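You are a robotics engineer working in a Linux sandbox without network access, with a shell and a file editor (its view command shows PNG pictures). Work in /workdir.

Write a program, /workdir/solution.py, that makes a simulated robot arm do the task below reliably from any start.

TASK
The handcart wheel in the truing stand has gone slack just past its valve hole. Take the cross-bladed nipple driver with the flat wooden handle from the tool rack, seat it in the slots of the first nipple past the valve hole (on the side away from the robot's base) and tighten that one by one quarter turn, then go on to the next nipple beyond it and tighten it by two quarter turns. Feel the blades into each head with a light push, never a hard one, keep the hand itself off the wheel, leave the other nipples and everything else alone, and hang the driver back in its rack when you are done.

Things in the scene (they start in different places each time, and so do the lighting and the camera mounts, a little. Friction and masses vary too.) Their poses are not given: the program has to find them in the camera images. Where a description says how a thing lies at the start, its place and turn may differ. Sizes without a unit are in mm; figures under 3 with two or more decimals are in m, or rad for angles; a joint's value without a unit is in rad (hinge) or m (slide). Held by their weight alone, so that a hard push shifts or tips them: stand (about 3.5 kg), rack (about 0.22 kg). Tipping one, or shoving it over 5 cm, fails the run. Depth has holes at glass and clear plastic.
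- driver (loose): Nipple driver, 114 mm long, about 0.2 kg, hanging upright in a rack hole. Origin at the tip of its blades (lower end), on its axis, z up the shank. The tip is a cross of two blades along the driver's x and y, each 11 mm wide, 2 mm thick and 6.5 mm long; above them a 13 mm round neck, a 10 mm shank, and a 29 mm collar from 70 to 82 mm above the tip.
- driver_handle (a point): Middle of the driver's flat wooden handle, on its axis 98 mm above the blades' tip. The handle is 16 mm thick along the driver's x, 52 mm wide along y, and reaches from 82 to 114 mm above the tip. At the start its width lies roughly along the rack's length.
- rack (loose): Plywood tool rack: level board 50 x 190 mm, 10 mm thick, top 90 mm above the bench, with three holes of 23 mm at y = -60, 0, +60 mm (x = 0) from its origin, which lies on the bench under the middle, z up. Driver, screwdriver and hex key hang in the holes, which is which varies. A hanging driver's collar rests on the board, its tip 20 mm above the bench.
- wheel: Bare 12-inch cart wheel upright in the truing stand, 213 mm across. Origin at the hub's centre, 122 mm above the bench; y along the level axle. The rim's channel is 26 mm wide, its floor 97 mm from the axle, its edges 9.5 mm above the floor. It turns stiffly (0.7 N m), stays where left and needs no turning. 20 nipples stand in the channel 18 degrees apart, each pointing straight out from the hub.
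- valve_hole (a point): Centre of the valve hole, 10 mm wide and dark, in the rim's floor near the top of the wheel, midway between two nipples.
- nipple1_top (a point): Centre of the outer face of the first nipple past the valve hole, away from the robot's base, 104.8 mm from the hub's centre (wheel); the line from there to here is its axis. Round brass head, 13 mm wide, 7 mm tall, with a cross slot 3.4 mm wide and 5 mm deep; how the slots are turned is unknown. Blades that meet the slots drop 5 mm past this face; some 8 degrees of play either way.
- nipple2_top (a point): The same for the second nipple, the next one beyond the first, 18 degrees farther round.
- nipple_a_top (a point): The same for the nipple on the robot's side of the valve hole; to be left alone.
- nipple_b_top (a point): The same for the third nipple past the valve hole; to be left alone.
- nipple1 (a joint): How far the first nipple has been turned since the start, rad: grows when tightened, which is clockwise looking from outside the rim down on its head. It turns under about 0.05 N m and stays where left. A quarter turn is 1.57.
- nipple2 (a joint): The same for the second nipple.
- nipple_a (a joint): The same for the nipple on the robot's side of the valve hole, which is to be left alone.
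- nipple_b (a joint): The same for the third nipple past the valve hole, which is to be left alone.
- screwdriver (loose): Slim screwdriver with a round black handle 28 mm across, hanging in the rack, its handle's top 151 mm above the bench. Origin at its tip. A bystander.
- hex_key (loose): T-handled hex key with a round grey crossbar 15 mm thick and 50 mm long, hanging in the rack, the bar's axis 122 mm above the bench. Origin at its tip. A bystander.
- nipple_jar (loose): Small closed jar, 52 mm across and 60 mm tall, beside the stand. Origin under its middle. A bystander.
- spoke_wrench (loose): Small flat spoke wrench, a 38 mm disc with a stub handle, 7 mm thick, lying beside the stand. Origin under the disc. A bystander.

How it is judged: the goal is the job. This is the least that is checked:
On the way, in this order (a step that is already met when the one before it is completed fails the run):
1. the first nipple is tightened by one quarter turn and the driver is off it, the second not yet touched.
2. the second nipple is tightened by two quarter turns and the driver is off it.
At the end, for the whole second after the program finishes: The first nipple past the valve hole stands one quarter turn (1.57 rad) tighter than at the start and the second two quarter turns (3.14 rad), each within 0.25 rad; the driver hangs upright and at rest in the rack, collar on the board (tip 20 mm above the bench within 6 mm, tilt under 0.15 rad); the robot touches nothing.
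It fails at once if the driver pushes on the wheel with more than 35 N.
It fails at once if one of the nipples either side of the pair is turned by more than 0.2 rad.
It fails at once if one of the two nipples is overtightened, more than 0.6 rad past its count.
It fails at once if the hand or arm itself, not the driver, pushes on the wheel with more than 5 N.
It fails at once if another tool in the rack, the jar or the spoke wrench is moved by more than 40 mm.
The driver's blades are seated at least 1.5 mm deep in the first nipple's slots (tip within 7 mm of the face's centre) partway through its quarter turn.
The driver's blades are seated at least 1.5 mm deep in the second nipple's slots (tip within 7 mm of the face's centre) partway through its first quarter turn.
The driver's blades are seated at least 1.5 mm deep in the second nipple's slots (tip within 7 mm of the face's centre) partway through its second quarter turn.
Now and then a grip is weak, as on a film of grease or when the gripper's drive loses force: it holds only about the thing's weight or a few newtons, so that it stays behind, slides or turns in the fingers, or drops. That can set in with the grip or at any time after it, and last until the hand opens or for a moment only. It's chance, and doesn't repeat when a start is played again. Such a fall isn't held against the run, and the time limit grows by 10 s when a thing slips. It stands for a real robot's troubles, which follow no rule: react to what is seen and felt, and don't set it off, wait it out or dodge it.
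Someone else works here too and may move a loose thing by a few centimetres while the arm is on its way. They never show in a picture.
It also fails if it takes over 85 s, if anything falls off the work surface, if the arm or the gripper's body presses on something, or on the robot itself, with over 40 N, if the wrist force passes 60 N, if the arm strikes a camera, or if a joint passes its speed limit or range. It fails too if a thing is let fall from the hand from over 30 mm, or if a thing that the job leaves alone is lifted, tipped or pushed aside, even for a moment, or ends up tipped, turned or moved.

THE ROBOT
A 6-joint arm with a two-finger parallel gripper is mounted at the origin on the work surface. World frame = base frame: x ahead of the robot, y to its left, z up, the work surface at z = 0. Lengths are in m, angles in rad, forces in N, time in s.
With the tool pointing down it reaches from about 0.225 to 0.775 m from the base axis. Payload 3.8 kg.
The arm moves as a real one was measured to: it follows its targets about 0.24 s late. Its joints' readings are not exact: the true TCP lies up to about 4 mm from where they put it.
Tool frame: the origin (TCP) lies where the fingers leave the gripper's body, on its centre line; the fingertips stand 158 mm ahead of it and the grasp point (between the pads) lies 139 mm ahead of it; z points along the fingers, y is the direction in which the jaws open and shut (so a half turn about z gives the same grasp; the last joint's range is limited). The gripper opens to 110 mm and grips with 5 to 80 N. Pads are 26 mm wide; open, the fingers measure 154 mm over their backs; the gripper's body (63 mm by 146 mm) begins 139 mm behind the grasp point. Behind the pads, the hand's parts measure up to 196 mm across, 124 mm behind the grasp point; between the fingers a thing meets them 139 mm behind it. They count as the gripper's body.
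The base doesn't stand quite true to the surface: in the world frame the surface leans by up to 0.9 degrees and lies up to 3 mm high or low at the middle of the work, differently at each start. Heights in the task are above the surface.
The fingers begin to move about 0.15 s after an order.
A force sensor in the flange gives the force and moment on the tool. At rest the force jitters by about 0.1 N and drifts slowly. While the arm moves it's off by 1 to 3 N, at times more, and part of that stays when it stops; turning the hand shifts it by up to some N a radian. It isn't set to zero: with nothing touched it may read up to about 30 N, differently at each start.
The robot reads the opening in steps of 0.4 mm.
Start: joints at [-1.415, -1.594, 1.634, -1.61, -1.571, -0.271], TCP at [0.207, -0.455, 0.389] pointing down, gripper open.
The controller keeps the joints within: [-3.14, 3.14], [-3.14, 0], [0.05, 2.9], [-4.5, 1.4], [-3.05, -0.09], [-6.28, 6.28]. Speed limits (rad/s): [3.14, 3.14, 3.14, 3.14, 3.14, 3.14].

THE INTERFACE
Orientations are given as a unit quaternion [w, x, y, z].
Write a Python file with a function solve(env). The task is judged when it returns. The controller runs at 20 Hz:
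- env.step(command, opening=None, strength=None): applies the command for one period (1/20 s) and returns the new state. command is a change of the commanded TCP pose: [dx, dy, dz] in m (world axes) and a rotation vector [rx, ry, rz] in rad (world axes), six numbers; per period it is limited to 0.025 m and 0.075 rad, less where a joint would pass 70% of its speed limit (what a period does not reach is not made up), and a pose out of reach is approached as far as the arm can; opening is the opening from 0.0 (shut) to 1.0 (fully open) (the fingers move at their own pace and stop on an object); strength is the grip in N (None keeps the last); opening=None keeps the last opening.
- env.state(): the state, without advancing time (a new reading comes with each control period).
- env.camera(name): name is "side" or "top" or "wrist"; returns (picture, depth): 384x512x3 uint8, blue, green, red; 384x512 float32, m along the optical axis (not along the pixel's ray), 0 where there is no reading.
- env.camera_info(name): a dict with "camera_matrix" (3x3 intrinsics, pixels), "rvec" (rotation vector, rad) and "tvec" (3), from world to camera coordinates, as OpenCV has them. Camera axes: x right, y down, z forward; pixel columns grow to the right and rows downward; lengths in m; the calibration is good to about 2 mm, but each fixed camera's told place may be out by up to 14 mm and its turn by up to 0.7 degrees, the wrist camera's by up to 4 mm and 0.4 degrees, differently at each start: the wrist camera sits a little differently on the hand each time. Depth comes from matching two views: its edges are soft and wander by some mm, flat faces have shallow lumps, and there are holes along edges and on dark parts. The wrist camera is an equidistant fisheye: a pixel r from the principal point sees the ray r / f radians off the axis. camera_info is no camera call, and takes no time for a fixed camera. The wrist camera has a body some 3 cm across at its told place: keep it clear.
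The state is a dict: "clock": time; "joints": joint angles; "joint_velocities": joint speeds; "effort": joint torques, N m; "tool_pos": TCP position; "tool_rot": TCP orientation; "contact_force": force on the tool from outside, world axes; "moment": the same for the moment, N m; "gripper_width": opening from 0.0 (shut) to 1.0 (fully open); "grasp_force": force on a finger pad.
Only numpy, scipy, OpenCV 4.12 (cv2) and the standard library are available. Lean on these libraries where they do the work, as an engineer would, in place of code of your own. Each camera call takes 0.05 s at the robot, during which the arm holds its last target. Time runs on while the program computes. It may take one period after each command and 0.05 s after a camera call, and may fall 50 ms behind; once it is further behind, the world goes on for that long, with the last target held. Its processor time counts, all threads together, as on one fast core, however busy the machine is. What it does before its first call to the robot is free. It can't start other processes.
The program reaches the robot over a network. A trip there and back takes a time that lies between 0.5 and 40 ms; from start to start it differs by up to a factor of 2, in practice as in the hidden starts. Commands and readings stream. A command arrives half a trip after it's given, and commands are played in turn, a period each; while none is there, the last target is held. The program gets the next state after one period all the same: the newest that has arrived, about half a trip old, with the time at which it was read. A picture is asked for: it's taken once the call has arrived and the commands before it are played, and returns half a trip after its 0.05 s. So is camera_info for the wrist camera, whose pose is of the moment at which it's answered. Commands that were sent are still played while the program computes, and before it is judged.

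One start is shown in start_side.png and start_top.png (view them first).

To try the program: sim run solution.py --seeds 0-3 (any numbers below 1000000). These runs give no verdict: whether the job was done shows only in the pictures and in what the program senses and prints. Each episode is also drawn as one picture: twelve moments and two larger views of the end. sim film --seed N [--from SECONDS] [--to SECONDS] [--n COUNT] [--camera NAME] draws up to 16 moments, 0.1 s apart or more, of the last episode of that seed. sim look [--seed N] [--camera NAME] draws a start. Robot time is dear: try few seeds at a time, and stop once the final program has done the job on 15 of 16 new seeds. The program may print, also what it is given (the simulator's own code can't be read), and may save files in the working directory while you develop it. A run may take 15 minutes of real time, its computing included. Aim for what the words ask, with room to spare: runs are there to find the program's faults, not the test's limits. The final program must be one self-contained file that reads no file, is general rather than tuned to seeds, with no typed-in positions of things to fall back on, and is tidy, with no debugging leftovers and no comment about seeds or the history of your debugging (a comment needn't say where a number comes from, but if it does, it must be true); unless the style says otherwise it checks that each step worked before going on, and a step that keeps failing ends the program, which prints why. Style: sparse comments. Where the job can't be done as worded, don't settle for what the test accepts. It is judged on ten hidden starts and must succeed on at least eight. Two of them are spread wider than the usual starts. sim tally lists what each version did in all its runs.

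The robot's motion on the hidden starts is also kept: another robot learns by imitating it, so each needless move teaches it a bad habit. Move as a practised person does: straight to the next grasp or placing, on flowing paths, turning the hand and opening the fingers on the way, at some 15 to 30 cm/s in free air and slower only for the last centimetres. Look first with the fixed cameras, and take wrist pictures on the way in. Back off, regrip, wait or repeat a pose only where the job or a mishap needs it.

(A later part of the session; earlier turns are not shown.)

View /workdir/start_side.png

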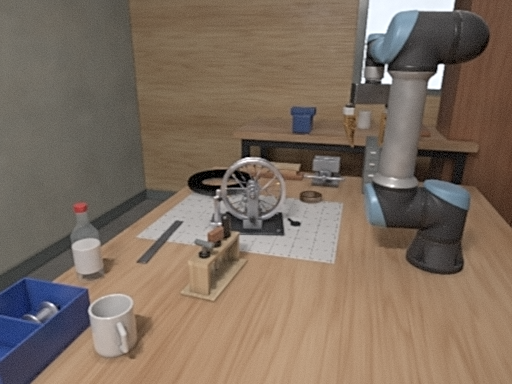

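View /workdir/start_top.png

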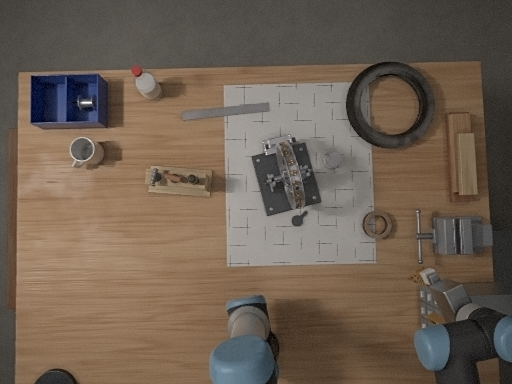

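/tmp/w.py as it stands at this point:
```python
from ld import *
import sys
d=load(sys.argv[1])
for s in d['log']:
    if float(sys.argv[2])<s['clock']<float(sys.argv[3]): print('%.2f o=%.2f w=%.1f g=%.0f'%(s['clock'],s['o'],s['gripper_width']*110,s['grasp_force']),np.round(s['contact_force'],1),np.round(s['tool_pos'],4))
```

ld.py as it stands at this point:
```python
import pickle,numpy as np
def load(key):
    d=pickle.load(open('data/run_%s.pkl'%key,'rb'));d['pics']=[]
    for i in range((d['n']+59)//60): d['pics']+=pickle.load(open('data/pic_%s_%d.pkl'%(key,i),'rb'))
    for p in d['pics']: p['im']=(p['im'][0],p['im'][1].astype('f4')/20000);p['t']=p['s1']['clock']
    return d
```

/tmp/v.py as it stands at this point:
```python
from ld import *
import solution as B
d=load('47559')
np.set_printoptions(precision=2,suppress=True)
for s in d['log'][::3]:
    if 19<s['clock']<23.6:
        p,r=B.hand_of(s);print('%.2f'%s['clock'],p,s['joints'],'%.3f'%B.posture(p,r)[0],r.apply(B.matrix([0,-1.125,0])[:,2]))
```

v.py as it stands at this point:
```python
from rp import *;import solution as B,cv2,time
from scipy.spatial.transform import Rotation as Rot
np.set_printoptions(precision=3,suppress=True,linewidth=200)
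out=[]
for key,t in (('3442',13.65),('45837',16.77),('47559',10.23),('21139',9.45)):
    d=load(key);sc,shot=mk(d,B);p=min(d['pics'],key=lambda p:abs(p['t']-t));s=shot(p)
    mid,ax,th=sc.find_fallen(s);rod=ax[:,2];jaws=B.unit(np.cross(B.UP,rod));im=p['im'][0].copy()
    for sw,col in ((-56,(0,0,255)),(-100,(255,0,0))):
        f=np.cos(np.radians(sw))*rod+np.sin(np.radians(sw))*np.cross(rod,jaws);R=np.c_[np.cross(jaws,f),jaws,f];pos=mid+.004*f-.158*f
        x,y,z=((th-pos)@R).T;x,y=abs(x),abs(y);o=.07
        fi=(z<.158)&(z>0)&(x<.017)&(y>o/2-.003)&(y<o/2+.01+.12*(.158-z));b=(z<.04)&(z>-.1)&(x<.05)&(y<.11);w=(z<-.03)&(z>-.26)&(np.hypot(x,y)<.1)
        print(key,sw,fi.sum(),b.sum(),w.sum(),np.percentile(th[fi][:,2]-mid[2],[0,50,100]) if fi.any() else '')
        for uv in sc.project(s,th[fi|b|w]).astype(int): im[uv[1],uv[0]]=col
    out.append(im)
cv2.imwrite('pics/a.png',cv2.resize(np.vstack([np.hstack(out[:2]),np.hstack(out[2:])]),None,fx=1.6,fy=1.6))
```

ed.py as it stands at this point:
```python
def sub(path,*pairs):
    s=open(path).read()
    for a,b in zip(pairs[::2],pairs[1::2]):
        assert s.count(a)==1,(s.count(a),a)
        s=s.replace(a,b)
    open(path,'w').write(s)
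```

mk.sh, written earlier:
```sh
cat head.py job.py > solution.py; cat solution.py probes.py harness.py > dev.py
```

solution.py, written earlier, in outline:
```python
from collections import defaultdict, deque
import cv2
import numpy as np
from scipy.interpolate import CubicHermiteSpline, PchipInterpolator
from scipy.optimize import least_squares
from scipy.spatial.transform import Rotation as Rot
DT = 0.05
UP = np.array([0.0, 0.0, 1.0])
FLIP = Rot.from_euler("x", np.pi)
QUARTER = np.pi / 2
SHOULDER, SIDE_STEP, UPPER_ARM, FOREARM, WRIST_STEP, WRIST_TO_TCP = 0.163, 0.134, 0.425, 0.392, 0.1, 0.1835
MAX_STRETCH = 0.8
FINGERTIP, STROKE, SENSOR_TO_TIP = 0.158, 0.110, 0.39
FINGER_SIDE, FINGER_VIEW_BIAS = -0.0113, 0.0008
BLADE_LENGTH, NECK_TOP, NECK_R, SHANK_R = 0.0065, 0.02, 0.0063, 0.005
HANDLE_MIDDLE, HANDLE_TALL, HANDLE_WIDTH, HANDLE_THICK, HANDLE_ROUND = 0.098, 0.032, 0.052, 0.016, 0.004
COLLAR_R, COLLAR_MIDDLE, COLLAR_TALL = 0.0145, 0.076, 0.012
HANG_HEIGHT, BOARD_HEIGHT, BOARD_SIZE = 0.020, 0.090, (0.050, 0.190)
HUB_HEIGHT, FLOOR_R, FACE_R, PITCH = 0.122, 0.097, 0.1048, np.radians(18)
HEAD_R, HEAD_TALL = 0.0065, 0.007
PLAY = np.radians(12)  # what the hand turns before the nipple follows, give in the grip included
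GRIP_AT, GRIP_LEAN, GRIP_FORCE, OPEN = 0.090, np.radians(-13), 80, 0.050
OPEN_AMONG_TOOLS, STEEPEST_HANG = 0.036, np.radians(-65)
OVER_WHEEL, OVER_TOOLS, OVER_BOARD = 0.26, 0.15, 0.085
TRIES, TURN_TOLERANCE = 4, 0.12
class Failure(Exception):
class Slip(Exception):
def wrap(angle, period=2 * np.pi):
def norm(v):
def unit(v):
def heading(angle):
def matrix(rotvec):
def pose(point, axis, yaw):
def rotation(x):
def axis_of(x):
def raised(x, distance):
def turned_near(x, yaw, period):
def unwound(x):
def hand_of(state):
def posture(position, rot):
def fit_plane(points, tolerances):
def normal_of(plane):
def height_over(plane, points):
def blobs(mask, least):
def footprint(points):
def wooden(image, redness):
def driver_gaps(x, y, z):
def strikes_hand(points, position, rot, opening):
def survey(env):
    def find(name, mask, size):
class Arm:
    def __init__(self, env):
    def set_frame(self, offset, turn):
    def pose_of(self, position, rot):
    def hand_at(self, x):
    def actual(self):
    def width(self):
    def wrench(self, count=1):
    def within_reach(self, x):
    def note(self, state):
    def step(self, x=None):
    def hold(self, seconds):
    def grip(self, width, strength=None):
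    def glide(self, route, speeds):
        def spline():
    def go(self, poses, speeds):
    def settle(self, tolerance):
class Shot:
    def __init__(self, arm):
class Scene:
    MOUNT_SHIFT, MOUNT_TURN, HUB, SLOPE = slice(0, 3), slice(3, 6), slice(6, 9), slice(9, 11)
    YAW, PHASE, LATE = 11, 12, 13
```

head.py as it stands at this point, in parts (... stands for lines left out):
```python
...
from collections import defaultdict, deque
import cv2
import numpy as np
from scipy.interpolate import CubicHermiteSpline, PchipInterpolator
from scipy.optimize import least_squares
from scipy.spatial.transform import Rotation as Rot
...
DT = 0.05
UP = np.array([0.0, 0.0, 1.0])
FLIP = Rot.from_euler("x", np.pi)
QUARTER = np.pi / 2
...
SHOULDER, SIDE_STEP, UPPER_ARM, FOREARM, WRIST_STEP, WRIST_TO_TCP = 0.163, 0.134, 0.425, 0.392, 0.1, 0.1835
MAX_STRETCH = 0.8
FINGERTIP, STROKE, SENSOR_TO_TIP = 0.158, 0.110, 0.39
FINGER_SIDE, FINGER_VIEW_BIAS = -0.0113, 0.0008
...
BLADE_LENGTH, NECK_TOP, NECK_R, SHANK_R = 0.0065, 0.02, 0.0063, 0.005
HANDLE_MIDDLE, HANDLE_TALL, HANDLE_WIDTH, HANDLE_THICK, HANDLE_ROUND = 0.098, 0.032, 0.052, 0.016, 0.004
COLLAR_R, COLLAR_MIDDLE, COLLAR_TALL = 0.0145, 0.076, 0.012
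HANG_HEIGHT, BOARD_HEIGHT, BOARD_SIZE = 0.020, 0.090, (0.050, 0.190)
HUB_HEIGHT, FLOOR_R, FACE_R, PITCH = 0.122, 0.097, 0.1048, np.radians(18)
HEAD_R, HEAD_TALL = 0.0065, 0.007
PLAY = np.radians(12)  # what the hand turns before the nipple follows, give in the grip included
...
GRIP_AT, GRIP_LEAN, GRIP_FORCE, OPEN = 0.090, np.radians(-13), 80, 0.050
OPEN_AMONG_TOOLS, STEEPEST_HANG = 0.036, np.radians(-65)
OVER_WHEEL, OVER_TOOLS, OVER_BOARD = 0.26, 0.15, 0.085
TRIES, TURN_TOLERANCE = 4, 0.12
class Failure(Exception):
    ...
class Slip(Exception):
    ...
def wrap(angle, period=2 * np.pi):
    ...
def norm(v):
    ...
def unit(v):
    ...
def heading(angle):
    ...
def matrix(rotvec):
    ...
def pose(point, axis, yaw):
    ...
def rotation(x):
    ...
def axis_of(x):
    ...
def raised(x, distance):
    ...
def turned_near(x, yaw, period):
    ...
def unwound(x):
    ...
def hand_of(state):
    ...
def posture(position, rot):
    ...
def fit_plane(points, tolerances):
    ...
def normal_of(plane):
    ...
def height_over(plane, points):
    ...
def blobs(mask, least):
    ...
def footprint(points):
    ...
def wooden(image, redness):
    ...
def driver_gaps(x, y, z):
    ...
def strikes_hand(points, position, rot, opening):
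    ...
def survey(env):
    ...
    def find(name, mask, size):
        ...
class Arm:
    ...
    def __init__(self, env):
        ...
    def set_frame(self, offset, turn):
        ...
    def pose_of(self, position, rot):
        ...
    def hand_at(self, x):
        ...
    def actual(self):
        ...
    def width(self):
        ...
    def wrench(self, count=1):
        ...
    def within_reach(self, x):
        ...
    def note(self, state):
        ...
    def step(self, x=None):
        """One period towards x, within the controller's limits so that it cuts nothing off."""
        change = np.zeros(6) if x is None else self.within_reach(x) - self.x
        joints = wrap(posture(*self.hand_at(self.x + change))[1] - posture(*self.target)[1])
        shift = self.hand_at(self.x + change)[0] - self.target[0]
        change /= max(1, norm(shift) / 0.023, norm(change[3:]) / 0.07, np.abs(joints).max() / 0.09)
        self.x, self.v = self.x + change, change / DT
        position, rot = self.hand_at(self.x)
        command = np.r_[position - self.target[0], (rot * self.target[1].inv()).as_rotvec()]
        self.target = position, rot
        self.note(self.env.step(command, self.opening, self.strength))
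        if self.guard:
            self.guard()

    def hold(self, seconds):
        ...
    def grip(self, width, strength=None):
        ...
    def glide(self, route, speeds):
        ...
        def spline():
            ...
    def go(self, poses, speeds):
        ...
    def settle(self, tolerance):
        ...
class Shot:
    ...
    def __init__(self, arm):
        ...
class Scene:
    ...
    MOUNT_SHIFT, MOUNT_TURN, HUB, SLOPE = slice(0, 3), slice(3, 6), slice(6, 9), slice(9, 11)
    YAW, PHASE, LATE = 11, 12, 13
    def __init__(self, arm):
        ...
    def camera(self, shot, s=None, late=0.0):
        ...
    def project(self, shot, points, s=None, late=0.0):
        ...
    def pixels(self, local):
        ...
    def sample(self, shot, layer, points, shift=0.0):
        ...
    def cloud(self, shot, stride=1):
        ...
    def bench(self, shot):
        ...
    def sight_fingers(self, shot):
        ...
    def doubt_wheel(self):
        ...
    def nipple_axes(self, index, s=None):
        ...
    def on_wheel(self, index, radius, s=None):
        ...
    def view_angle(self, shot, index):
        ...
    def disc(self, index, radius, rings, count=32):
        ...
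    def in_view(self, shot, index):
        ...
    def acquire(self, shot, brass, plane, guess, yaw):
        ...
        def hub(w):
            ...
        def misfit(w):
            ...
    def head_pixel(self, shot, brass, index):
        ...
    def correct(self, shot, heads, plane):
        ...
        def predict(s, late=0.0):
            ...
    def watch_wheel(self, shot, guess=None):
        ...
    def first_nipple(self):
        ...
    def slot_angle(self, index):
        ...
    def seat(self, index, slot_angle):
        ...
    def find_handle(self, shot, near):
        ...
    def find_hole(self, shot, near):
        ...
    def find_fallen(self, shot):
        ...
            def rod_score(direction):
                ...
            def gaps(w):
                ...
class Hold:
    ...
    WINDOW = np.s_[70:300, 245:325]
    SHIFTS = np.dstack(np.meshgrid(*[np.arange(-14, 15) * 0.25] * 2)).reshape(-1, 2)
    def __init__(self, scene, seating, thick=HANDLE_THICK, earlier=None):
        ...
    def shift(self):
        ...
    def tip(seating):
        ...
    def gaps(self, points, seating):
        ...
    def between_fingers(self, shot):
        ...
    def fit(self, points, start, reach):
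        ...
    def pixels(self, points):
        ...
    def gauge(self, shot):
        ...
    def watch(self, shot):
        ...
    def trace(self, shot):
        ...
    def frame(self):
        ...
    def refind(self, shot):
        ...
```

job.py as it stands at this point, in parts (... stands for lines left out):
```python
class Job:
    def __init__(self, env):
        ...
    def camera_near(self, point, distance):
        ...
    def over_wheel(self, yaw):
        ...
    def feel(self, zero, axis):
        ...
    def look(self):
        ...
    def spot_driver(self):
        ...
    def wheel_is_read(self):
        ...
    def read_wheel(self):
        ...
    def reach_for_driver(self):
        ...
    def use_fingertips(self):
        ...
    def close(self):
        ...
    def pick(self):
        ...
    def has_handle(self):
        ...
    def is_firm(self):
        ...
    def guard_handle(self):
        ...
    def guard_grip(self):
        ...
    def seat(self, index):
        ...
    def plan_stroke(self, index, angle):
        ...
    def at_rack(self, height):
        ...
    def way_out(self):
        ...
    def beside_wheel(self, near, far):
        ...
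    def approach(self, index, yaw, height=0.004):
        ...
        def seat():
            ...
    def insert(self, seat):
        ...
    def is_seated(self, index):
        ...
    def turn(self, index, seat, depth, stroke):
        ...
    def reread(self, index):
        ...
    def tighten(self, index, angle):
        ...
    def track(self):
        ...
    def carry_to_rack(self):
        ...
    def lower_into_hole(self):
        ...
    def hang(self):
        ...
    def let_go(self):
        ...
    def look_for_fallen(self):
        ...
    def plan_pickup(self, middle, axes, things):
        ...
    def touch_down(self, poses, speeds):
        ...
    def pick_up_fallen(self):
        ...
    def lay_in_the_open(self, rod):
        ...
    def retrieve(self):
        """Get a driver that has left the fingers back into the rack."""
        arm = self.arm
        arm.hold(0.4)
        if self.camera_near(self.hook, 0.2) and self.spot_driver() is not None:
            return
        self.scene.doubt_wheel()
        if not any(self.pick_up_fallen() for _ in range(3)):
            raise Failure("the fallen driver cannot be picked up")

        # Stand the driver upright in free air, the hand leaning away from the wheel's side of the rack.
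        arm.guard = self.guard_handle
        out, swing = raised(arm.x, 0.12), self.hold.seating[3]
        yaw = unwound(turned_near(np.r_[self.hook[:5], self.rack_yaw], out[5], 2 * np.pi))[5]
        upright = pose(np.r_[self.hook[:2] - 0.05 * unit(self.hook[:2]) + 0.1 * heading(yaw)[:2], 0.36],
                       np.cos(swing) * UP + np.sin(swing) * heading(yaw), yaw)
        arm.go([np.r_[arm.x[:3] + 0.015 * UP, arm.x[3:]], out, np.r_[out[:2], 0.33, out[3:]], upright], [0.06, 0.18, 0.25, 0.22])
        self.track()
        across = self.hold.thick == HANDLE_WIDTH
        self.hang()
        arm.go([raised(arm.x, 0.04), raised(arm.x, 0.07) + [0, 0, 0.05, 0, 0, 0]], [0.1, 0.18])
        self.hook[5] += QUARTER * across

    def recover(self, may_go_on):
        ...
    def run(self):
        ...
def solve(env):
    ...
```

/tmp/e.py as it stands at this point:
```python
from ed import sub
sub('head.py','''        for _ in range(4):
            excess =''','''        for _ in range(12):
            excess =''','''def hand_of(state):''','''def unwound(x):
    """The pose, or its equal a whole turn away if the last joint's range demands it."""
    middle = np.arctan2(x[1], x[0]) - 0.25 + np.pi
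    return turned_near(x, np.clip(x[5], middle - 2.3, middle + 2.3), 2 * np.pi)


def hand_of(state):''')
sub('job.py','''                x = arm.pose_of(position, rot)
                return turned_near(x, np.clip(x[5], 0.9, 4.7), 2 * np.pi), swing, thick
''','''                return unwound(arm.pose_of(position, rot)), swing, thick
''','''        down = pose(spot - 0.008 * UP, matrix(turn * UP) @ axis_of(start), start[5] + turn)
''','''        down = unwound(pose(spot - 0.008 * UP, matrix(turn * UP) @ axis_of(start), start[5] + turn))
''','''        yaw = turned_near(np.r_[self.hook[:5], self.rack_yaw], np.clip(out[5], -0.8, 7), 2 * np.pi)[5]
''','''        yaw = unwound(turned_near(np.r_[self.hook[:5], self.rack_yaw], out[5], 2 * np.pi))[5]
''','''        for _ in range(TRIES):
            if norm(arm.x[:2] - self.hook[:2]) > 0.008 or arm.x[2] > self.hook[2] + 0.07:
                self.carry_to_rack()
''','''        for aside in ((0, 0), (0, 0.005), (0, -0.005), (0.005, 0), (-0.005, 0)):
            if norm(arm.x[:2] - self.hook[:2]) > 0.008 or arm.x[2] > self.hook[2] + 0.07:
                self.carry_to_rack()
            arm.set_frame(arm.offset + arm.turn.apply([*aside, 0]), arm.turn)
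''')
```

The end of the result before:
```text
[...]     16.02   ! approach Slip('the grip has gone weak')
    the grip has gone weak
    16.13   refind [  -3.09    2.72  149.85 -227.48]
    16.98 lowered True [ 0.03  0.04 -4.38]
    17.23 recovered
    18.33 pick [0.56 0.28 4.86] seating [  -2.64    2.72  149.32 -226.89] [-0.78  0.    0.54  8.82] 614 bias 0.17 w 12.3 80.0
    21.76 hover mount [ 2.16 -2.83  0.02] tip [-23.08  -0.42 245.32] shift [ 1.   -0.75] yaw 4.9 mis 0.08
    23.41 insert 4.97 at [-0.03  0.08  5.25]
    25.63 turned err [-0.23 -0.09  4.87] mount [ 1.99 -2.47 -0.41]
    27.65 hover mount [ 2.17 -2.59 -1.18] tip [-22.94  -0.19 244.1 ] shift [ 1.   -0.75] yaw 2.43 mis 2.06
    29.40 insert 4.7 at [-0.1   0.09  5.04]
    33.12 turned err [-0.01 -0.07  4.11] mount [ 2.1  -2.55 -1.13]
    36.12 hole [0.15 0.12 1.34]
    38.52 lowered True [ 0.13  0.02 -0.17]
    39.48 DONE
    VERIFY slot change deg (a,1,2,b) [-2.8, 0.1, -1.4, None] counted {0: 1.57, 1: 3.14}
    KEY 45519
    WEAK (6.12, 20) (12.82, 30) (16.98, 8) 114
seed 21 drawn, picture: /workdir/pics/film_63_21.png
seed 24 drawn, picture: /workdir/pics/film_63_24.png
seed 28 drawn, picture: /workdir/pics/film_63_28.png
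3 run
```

```bash
cd /workdir && export PYTHONPATH=$PYTHONPATH:.; python /tmp/w.py 45519 5.6 11 | awk 'NR%2==0' | cut -c1-50;echo;python /tmp/w.py 45519 15.5 17.2 | cut -c1-50; sim film --seed 21 --from 24 --to 36 --n 12 --camera side
```

```text
5.72 o=0.00 w=49.9 g=0 [-13.    8.   18.7] [0.5441
5.82 o=0.00 w=43.2 g=0 [-13.    8.   18.9] [0.5442
5.92 o=0.00 w=13.4 g=80 [-13.3   7.5  19.3] [0.544
6.02 o=0.00 w=13.4 g=80 [-13.3   7.8  19.4] [0.544
6.17 o=0.00 w=15.1 g=13 [-12.5   8.   18.8] [0.544
6.33 o=0.00 w=15.1 g=12 [-13.1   8.1  17.6] [0.544
6.43 o=0.00 w=15.1 g=12 [-13.5   8.2  20.1] [0.544
6.53 o=0.00 w=15.1 g=12 [-13.9   7.7  20.2] [0.544
6.63 o=0.00 w=15.1 g=12 [-13.2   8.   20.3] [0.544
6.73 o=0.00 w=15.1 g=12 [-13.2   7.9  19.8] [0.544
6.83 o=0.00 w=15.1 g=12 [-13.3   7.5  19.9] [0.545
6.93 o=0.00 w=15.1 g=12 [-13.6   7.9  19.9] [0.545
7.03 o=0.00 w=15.1 g=12 [-13.8   8.1  20.1] [0.545
7.13 o=0.33 w=15.1 g=12 [-13.5   7.8  20.5] [0.545
7.23 o=0.33 w=15.1 g=12 [-12.9   8.1  18.4] [0.545
7.33 o=0.33 w=31.3 g=0 [-13.1   8.1  18.9] [0.545 
7.50 o=0.45 w=36.5 g=0 [-12.9   8.2  18.6] [0.545 
7.60 o=0.45 w=48.1 g=0 [-13.4   8.   18.6] [0.545 
7.76 o=0.45 w=49.9 g=0 [-12.7   7.6  18.5] [0.545 
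7.92 o=0.45 w=49.9 g=0 [-12.9   7.9  18.5] [0.5451
8.08 o=0.00 w=49.9 g=0 [-13.1   8.2  18.3] [0.5452
8.18 o=0.00 w=43.2 g=0 [-13.2   8.2  18.3] [0.5453
8.28 o=0.00 w=12.3 g=80 [-13.6   8.1  17.9] [0.545
8.38 o=0.00 w=12.3 g=80 [-12.9   8.2  17.8] [0.545
8.54 o=0.00 w=12.3 g=80 [-13.    8.1  17.3] [0.545
8.64 o=0.00 w=12.3 g=80 [-13.1   8.2  16.1] [0.545
8.81 o=0.00 w=12.3 g=80 [-12.7   8.3  15.6] [0.545
8.91 o=0.00 w=12.3 g=80 [-13.1   8.4  15.8] [0.545
9.07 o=0.00 w=12.3 g=80 [-13.    8.1  15.7] [0.545
9.17 o=0.00 w=12.3 g=80 [-12.4   8.1  16.8] [0.545
9.32 o=0.00 w=12.3 g=80 [-12.2   7.9  14.8] [0.545
9.43 o=0.00 w=12.3 g=80 [-13.5   6.9  15.7] [0.545
9.59 o=0.00 w=12.3 g=80 [-13.7   7.6  16.2] [0.545
9.69 o=0.00 w=12.3 g=80 [-12.4   9.5  15.6] [0.545
9.85 o=0.00 w=12.3 g=80 [-13.8  10.6  17.8] [0.545
9.95 o=0.00 w=12.3 g=80 [-13.3  10.5  16.1] [0.545
10.12 o=0.00 w=12.3 g=80 [-12.1  10.5  17.2] [0.54
10.22 o=0.00 w=12.3 g=80 [-12.7   8.9  14.7] [0.54
10.38 o=0.00 w=13.7 g=35 [-14.2   7.   16.4] [0.54
10.53 o=0.00 w=14.1 g=30 [-12.7   4.9  15.5] [0.54
10.63 o=0.00 w=14.1 g=30 [-13.4   6.8  15.9] [0.54
10.80 o=0.00 w=14.1 g=30 [-13.    5.   16.9] [0.54
10.96 o=0.00 w=14.1 g=30 [-12.2   8.7  16.7] [0.54

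15.56 o=0.00 w=49.9 g=0 [-12.6   8.5  19.1] [0.552
15.61 o=0.00 w=49.9 g=0 [-12.7   8.3  18.9] [0.552
15.66 o=0.00 w=49.9 g=0 [-12.5   8.3  19.1] [0.552
15.71 o=0.00 w=43.2 g=0 [-12.8   8.1  18.9] [0.552
15.76 o=0.00 w=27.1 g=0 [-12.9   8.2  19. ] [0.552
15.81 o=0.00 w=12.3 g=80 [-12.5   8.6  18.9] [0.55
15.86 o=0.00 w=12.3 g=80 [-12.9   8.3  18.8] [0.55
15.91 o=0.00 w=12.3 g=80 [-12.8   8.2  18.8] [0.55
16.02 o=0.00 w=14.1 g=25 [-12.4   8.3  18.6] [0.55
16.07 o=0.00 w=15.1 g=9 [-12.7   8.2  18.4] [0.552
16.18 o=0.00 w=15.5 g=8 [-12.5   8.4  17.8] [0.552
16.23 o=0.00 w=15.5 g=8 [-13.1   8.4  18.7] [0.552
16.28 o=0.00 w=15.5 g=8 [-12.9   8.6  19.9] [0.552
16.33 o=0.00 w=15.5 g=8 [-13.    8.2  19.5] [0.552
16.38 o=0.00 w=15.5 g=8 [-13.    8.2  19.4] [0.553
16.43 o=0.00 w=15.5 g=8 [-13.    8.6  19.2] [0.553
16.48 o=0.00 w=15.5 g=8 [-12.9   8.5  19.4] [0.553
16.53 o=0.00 w=15.5 g=8 [-13.2   8.3  19.5] [0.553
16.58 o=0.00 w=15.5 g=8 [-13.    8.2  19.8] [0.553
16.63 o=0.00 w=15.5 g=8 [-13.4   8.   19.5] [0.553
16.68 o=0.00 w=15.5 g=8 [-13.1   8.   19.4] [0.553
16.73 o=0.00 w=15.5 g=8 [-13.1   7.6  19.2] [0.553
16.78 o=0.00 w=15.5 g=8 [-12.8   8.   19.4] [0.553
16.83 o=0.00 w=15.5 g=8 [-12.9   8.   19.8] [0.553
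16.88 o=0.00 w=15.5 g=8 [-13.2   8.3  19.4] [0.553
16.93 o=0.00 w=15.5 g=8 [-13.1   8.2  19.7] [0.553
16.98 o=0.00 w=15.5 g=8 [-13.8   8.   19.8] [0.553
17.03 o=0.33 w=15.5 g=8 [-13.3   8.   19.9] [0.553
17.08 o=0.33 w=15.5 g=8 [-13.    8.2  19.1] [0.553
17.13 o=0.33 w=15.5 g=8 [-12.7   8.1  18.2] [0.553
17.18 o=0.33 w=22.1 g=0 [-12.4   8.   18.7] [0.553
picture: /workdir/pics/part_5_21.png
```

View /workdir/pics/part_5_21.png

```bash
cd /workdir && export PYTHONPATH=$PYTHONPATH:.; cat > /tmp/v.py <<'E'
from ld import *
import solution as B
d=load('29863')
np.set_printoptions(precision=3,suppress=True,linewidth=200)
for s in d['log'][::4]:
    if 23<s['clock']<35.5:
        p,r=B.hand_of(s);print('%.2f'%s['clock'],p,(s['cp']-p)*1e3,s['joints'],'%.3f'%B.posture(p,r)[0],s['contact_force'].round(0))
E
python /tmp/v.py
```

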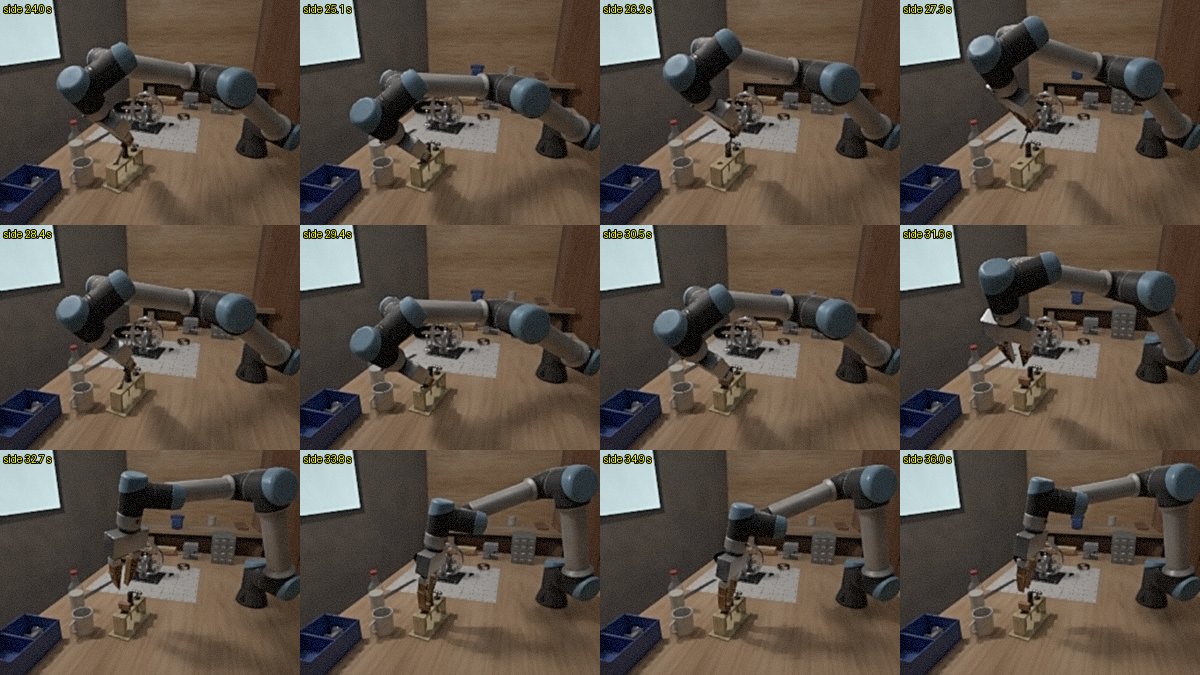

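```text
23.29 [0.526 0.49  0.334] [  6.027   5.056 -31.501] [ 0.692 -0.661  0.408 -0.769 -2.097 -0.284] 0.800 [-10.   6.  -2.]
23.55 [0.531 0.495 0.306] [ 1.458  1.548 -7.876] [ 0.692 -0.621  0.408 -0.775 -2.095 -0.286] 0.800 [-9.  6. -2.]
23.75 [0.532 0.496 0.299] [ 0.997  0.862 -5.293] [ 0.692 -0.612  0.408 -0.777 -2.094 -0.287] 0.800 [-10.   5.  -2.]
23.95 [0.533 0.497 0.295] [ 0.942  0.696 -5.094] [ 0.692 -0.607  0.408 -0.779 -2.094 -0.287] 0.800 [-10.   6.  -2.]
24.15 [0.534 0.497 0.291] [ 0.932  0.668 -5.111] [ 0.692 -0.601  0.408 -0.78  -2.093 -0.287] 0.800 [-10.   6.  -2.]
24.35 [0.535 0.498 0.286] [  1.78    1.289 -10.273] [ 0.692 -0.594  0.408 -0.781 -2.093 -0.287] 0.800 [-10.   6.  -2.]
24.55 [0.537 0.499 0.276] [  3.844   2.931 -25.049] [ 0.692 -0.581  0.407 -0.784 -2.093 -0.288] 0.800 [-9.  6. -1.]
24.75 [0.54  0.502 0.256] [  3.565   2.623 -24.888] [ 0.691 -0.553  0.407 -0.79  -2.092 -0.289] 0.800 [-10.   6.  -2.]
24.95 [0.543 0.504 0.237] [  1.698   1.272 -12.802] [ 0.691 -0.527  0.406 -0.797 -2.092 -0.29 ] 0.800 [-10.   7.  -0.]
25.15 [0.544 0.505 0.226] [ 0.819  0.532 -6.188] [ 0.691 -0.513  0.406 -0.801 -2.091 -0.291] 0.800 [-9.  8.  4.]
25.35 [0.544 0.505 0.226] [-3.377 -2.736 17.217] [ 0.691 -0.512  0.406 -0.801 -2.092 -0.291] 0.800 [-9.  7. -1.]
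25.55 [0.541 0.503 0.241] [-8.37  -6.315 31.213] [ 0.691 -0.532  0.407 -0.788 -2.091 -0.291] 0.800 [-9.  6. -2.]
25.75 [0.534 0.497 0.267] [-11.246  -8.473  34.236] [ 0.691 -0.568  0.407 -0.758 -2.091 -0.29 ] 0.800 [-9.  6. -2.]
25.95 [0.524 0.49  0.295] [-11.291  -8.512  30.075] [ 0.692 -0.606  0.406 -0.72  -2.091 -0.289] 0.800 [-9.  8. -2.]
26.15 [0.515 0.484 0.32 ] [-7.726 -5.822 19.071] [ 0.693 -0.639  0.406 -0.686 -2.09  -0.289] 0.800 [-10.   5.  -1.]
26.35 [0.51  0.479 0.334] [-1.683 -1.358  7.879] [ 0.693 -0.659  0.406 -0.665 -2.09  -0.288] 0.800 [-10.   6.  -2.]
26.61 [0.509 0.478 0.343] [ 0.701  1.254 15.263] [ 0.694 -0.672  0.406 -0.671 -2.091 -0.287] 0.800 [-9.  6. -3.]
26.93 [0.51  0.48  0.362] [0.689 0.951 9.064] [ 0.695 -0.7    0.407 -0.71  -2.093 -0.283] 0.800 [-10.   6.  -1.]
27.19 [0.511 0.482 0.366] [  5.97    4.586 -25.58 ] [ 0.696 -0.706  0.407 -0.726 -2.094 -0.282] 0.800 [-10.   5.  -1.]
27.46 [0.518 0.487 0.337] [  6.949   5.167 -36.518] [ 0.695 -0.664  0.407 -0.73  -2.092 -0.284] 0.800 [-10.   6.  -2.]
27.72 [0.524 0.492 0.305] [ 1.579  1.185 -8.805] [ 0.694 -0.62   0.407 -0.734 -2.09  -0.287] 0.800 [-9.  5. -3.]
27.92 [0.525 0.492 0.298] [ 4.689 -1.333 -5.08 ] [ 0.694 -0.61   0.407 -0.735 -2.09  -0.288] 0.800 [-11.   6.  -2.]
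28.12 [0.529 0.492 0.294] [ 2.097  0.021 -4.986] [ 0.69  -0.604  0.407 -0.741 -2.092 -0.291] 0.800 [-10.   6.  -2.]
28.32 [0.53  0.492 0.289] [ 1.146  0.532 -5.023] [ 0.689 -0.598  0.407 -0.743 -2.093 -0.292] 0.800 [-10.   6.  -2.]
28.52 [0.531 0.492 0.285] [  1.806   1.286 -10.304] [ 0.689 -0.592  0.407 -0.745 -2.093 -0.293] 0.800 [-10.   6.  -2.]
28.72 [0.533 0.494 0.275] [  3.946   2.958 -25.243] [ 0.688 -0.578  0.407 -0.748 -2.092 -0.293] 0.800 [-10.   5.  -1.]
28.92 [0.536 0.496 0.254] [  3.596   2.586 -25.125] [ 0.688 -0.55   0.407 -0.755 -2.092 -0.294] 0.800 [-10.   6.  -1.]
29.12 [0.539 0.498 0.235] [  1.664   1.228 -12.62 ] [ 0.688 -0.524  0.407 -0.763 -2.091 -0.295] 0.800 [-9.  7. -1.]
29.32 [0.54  0.499 0.225] [ 0.881  0.605 -6.139] [ 0.688 -0.511  0.407 -0.767 -2.091 -0.296] 0.800 [-10.   6.  -0.]
29.52 [0.541 0.5   0.222] [ 0.019 -0.153 -0.274] [ 0.688 -0.505  0.405 -0.767 -2.092 -0.296] 0.800 [-11.  10.  18.]
29.72 [0.541 0.5   0.221] [-0.017 -0.123  0.193] [ 0.688 -0.505  0.407 -0.768 -2.091 -0.296] 0.800 [-10.   5.  -1.]
29.92 [0.541 0.5   0.222] [-1.371  3.865  5.114] [ 0.688 -0.506  0.407 -0.769 -2.091 -0.296] 0.800 [-9.  5. -0.]
30.12 [0.54  0.504 0.226] [-3.515  9.163 13.439] [ 0.693 -0.513  0.406 -0.78  -2.091 -0.296] 0.800 [-10.   4.  -1.]
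30.32 [0.537 0.511 0.238] [-4.508 10.166 19.144] [ 0.704 -0.529  0.407 -0.803 -2.091 -0.298] 0.800 [-9.  5. -1.]
30.52 [0.533 0.52  0.256] [-8.336  8.689 44.755] [ 0.716 -0.554  0.407 -0.83  -2.092 -0.301] 0.800 [-9.  5. -2.]
30.72 [0.526 0.527 0.294] [-8.274  4.404 43.238] [ 0.73  -0.604  0.406 -0.86  -2.095 -0.309] 0.800 [-10.   4.  -0.]
30.92 [0.52  0.53  0.326] [-2.39  -0.071 11.384] [ 0.739 -0.647  0.406 -0.884 -2.098 -0.319] 0.800 [-10.   5.   1.]
31.12 [0.518 0.53  0.335] [-1.27  -4.108  3.719] [ 0.741 -0.67   0.428 -0.907 -2.098 -0.354] 0.798 [-10.   6.  -1.]
31.32 [0.517 0.526 0.338] [-1.674 -8.326  3.174] [ 0.737 -0.71   0.495 -0.962 -2.095 -0.456] 0.792 [-9.  5. -1.]
31.52 [0.516 0.519 0.341] [ -2.342 -12.517   3.748] [ 0.729 -0.77   0.598 -1.05  -2.087 -0.63 ] 0.781 [-10.   5.  -1.]
31.72 [0.514 0.509 0.345] [ -2.574 -16.467   4.224] [ 0.716 -0.844  0.725 -1.166 -2.071 -0.861] 0.764 [-9.  6.  0.]
31.98 [0.512 0.49  0.35 ] [ -3.248 -15.203   2.833] [ 0.689 -0.952  0.902 -1.342 -2.031 -1.219] 0.735 [-10.   5.  -0.]
32.24 [0.508 0.473 0.353] [ -5.284 -18.717   2.222] [ 0.663 -1.041  1.043 -1.484 -1.987 -1.519] 0.709 [-9.  6. -1.]
32.50 [0.504 0.453 0.355] [ -3.005 -22.415   1.135] [ 0.63  -1.126  1.175 -1.617 -1.928 -1.823] 0.680 [-10.   5.  -1.]
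32.82 [0.501 0.426 0.356] [ -0.261 -20.064  -2.113] [ 0.57  -1.221  1.322 -1.766 -1.822 -2.208] 0.645 [-7.  5.  0.]
33.08 [0.501 0.406 0.352] [ -0.607  -6.487 -18.487] [ 0.519 -1.278  1.414 -1.856 -1.734 -2.467] 0.622 [-8.  5.  0.]
33.33 [0.501 0.401 0.33 ] [ -1.124  -1.372 -31.921] [ 0.505 -1.285  1.484 -1.933 -1.709 -2.536] 0.603 [-9.  6.  0.]
33.66 [0.5   0.4   0.292] [ -0.582  -0.638 -21.533] [ 0.503 -1.267  1.56  -2.027 -1.708 -2.54 ] 0.581 [-7.  4. -2.]
33.92 [0.499 0.399 0.272] [-0.273 -0.332 -6.548] [ 0.503 -1.254  1.596 -2.076 -1.709 -2.536] 0.571 [-8.  5. -0.]
34.12 [0.499 0.399 0.267] [-0.067 -0.107 -1.441] [ 0.503 -1.25   1.605 -2.088 -1.709 -2.533] 0.568 [-8.  6. -1.]
34.33 [0.499 0.399 0.265] [-0.014 -0.01  -0.255] [ 0.503 -1.249  1.608 -2.091 -1.71  -2.532] 0.567 [-8.  5. -1.]
34.52 [0.499 0.399 0.265] [ 0.003 -0.009 -0.059] [ 0.503 -1.249  1.608 -2.092 -1.71  -2.532] 0.567 [-8.  5. -1.]
34.73 [0.499 0.399 0.265] [0.036 0.002 0.018] [ 0.503 -1.249  1.608 -2.092 -1.71  -2.532] 0.567 [-8.  5. -1.]
34.92 [0.499 0.399 0.265] [ 0.018 -0.005  0.023] [ 0.503 -1.249  1.608 -2.092 -1.71  -2.532] 0.567 [-8.  6. -1.]
35.12 [0.499 0.399 0.265] [ 0.009 -0.004 -0.006] [ 0.503 -1.249  1.608 -2.092 -1.71  -2.532] 0.567 [-8.  5. -1.]
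35.33 [0.499 0.399 0.265] [ 0.004  0.01  -0.01 ] [ 0.503 -1.249  1.608 -2.092 -1.71  -2.532] 0.567 [-8.  5. -0.]
```

```bash
cd /workdir && export PYTHONPATH=$PYTHONPATH:.; cat > /tmp/v.py <<'E'
from ld import *
from scipy.spatial.transform import Rotation as Rot
d=load('29863');L=d['log']
q=Rot.from_quat([s['cq'] for s in L],scalar_first=True);a=Rot.from_quat([s['tool_rot'] for s in L],scalar_first=True)
st=(q[1:]*q[:-1].inv()).magnitude();t=np.array([s['clock'] for s in L])
print([(round(t[i],2),round(st[i],3)) for i in np.where(st>.072)[0]])
for T in (6.4,17.8,29.7,35.3):
    i=np.searchsorted(t,T);print(T,(q[i]*a[i].inv()).as_rotvec())
E
python /tmp/v.py
```

```text
[(np.float64(21.32), np.float64(0.079)), (np.float64(21.37), np.float64(0.081)), (np.float64(21.42), np.float64(0.08))]
6.4 [-2.66516452e-06  4.71511960e-05 -7.81545748e-05]
17.8 [ 1.14675456e-05  2.11751781e-05 -4.46194872e-06]
29.7 [-0.008167   -0.01257446 -0.00233423]
35.3 [ 0.01026114 -0.00564328 -0.00951946]
```

```bash
cd /workdir && cat > /tmp/e.py <<'E'
from ed import sub
sub('head.py','''        joints = wrap(posture(*self.hand_at(self.x + change))[1] - posture(*self.target)[1])
        shift = self.hand_at(self.x + change)[0] - self.target[0]
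        change /= max(1, norm(shift) / 0.023, norm(change[3:]) / 0.07, np.abs(joints).max() / 0.09)
''','''        position, rot = self.hand_at(self.x + change)
        joints = wrap(posture(position, rot)[1] - posture(*self.target)[1])
        swing = max(norm(change[3:]), (rot * self.target[1].inv()).magnitude())
        change /= max(1, norm(position - self.target[0]) / 0.023, swing / 0.07, np.abs(joints).max() / 0.09)
''')
sub('job.py','''        # Stand the driver upright in free air, the hand leaning away from the wheel's side of the rack.
''','''        # Stand the driver upright in free air, the hand leaning towards the wheel only if that is far off.
''','''        yaw = unwound(turned_near(np.r_[self.hook[:5], self.rack_yaw], out[5], 2 * np.pi))[5]
''','''        yaw = self.rack_yaw - np.pi * (norm(self.hook[:2] - self.wheel_guess[0]) > 0.47)
        yaw = unwound(turned_near(np.r_[self.hook[:5], yaw], out[5], 2 * np.pi))[5]
''')
E
PYTHONPATH=. python /tmp/e.py; sh mk.sh; cat dev.py drop.py dropx.py > dev2.py; sim run dev2.py --seeds 21,29 | grep -v -E "printed|holes"
```

```text
seed 21: ran (60.92 s, 0.28 s of it while the program computed)
  peaks (forces smoothed over 0.04 s; joint_speed as a share of its limit): {'wrist_N': 7.02, 'joint_speed': 0.5}
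    2.94 wheel [ 0.6  -0.18  0.13] first -1 lean2 6 gaps [(7, -0.69), (7, 0.04), (7, 0.03)] votes [7, 7]
    6.53 pick [0.56 0.41 4.54] seating [  -1.74    1.2   150.83 -226.89] [-0.14  0.   -2.03 41.13] 585 bias -0.37 w 13.35 80.0
    10.01 DROPPED
    10.06   ! approach Slip('the grip has gone weak')
    the grip has gone weak
    10.18   refind None
    11.93 fallen (array([ 0.28, -0.04,  0.02]), array([0.03, 0.98, 0.18]), array([-0.74,  0.65,  0.18]))
    11.93 plan pickup (array([ 0.28, -0.04,  0.02,  0.41,  0.5 ,  5.56]), np.float64(-1.0995574287564276), 0.052)
    15.62 fallen (array([ 0.28, -0.04,  0.02]), array([0.01, 0.98, 0.19]), array([-0.75,  0.63,  0.19]))
    15.62 plan pickup (array([ 0.28, -0.04,  0.02,  0.42,  0.51,  5.58]), np.float64(-1.0995574287564276), 0.052)
    17.86 picked up True 48.14 [    1.18     1.2    156.72 -1099.56]
    24.13 hole [0. 0. 0.]
    26.88 lowered True [ 0.01  0.08 -3.08]
    28.13 recovered
    32.05 pick [0.56 0.41 9.13] seating [  -2.02    1.2   151.24 -226.89] [-0.11  0.   -1.95 22.59] 594 bias -0.36 w 13.35 79.99
    36.37 hover mount [ 2.1  -1.28  0.57] tip [-22.53  -0.32 246.09] shift [ 1.5 -1. ] yaw 7.32 mis 0.03
    38.17 insert 5.39 at [-0.02 -0.11  5.73]
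    40.39 turned err [-0.2   0.05  4.72] mount [ 2.17 -1.    0.7 ]
    43.41 hover mount [ 2.15 -1.22  0.37] tip [-22.47  -0.13 245.89] shift [ 1.5 -1. ] yaw 7.27 mis 0.11
    45.06 insert 4.94 at [-0.   -0.07  5.2 ]
    48.78 turned err [-0.03  0.04  4.62] mount [ 2.07 -1.23  0.32]
    52.71 hole [-0.72 -0.2  -0.36]
    55.06 lowered True [-0.03 -0.01 -0.01]
    55.97 DONE
    VERIFY slot change deg (a,1,2,b) [None, -1.8, 1.3, 1.1] counted {-1: 1.57, 0: 3.14}
    KEY 29863
seed 29: ran (53.65 s, 0.36 s of it while the program computed)
  peaks (forces smoothed over 0.04 s; joint_speed as a share of its limit): {'wrist_N': 6.65, 'joint_speed': 0.51}
    2.58 wheel [ 0.43 -0.14  0.13] first 0 lean2 20 gaps [(5, 0.06), (5, -0.65), (6, 0.19), (2, 0.13)] votes [6, 6]
    5.59 pick [0.6  0.14 4.71] seating [   1.03    0.41  151.81 -226.89] [-0.45  0.   -0.9  18.13] 616 bias 0.95 w 13.35 79.98
    7.85 DROPPED
    7.90   ! approach Slip('the grip has gone weak')
    the grip has gone weak
    8.01   refind None
    9.88 fallen (array([ 0.6 , -0.08,  0.02]), array([0.02, 0.98, 0.18]), array([-0.82,  0.54,  0.18]))
    9.88 plan pickup (array([ 0.6 , -0.08,  0.02,  0.42,  0.65,  5.69]), np.float64(-0.9773843811168246), 0.052)
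    13.97 fallen (array([ 0.6 , -0.09,  0.02]), array([-0.  , -0.98,  0.18]), array([-0.81,  0.56,  0.18]))
    13.97 plan pickup (array([ 0.6 , -0.08,  0.02,  0.43,  0.64,  5.68]), np.float64(-0.9773843811168246), 0.052)
    16.27 picked up True 47.79 [   5.69    0.41  156.8  -977.38]
    22.14 hole [-0.22  1.85 -0.5 ]
    24.89 lowered True [-0.02 -0.06 -2.98]
    26.14 recovered
    30.00 pick [0.6  0.14 6.2 ] seating [   1.39    0.41  151.76 -226.89] [-0.66  0.   -0.46  3.2 ] 621 bias 1.01 w 13.35 79.99
    33.32 hover mount [-1.4  -0.72 -0.03] tip [-23.23  -1.1  245.75] shift [0.75 0.  ] yaw 5.53 mis 0.22
    34.87 insert 3.85 at [ 0.16 -0.04  4.32]
    37.08 turned err [ 0.04 -0.02  2.12] mount [-1.22 -0.77  1.09]
    38.81 hover mount [-1.32 -0.82  1.36] tip [-23.04  -1.06 247.13] shift [0.75 0.  ] yaw 4.27 mis 0.09
    40.36 insert 3.56 at [-0.02 -0.06  3.89]
    43.99 turned err [-0.02  0.    3.03] mount [-1.28 -0.76  1.28]
    46.87 hole [ 0.24 -0.56 -0.78]
    49.27 lowered True [ 0.01  0.04 -0.39]
    50.18 DONE
    VERIFY slot change deg (a,1,2,b) [-2.5, -0.7, -1.8, None] counted {0: 1.57, 1: 3.14}
    KEY 53781
seed 21 drawn, picture: /workdir/pics/film_65_21.png
seed 29 drawn, picture: /workdir/pics/film_65_29.png
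2 run
```

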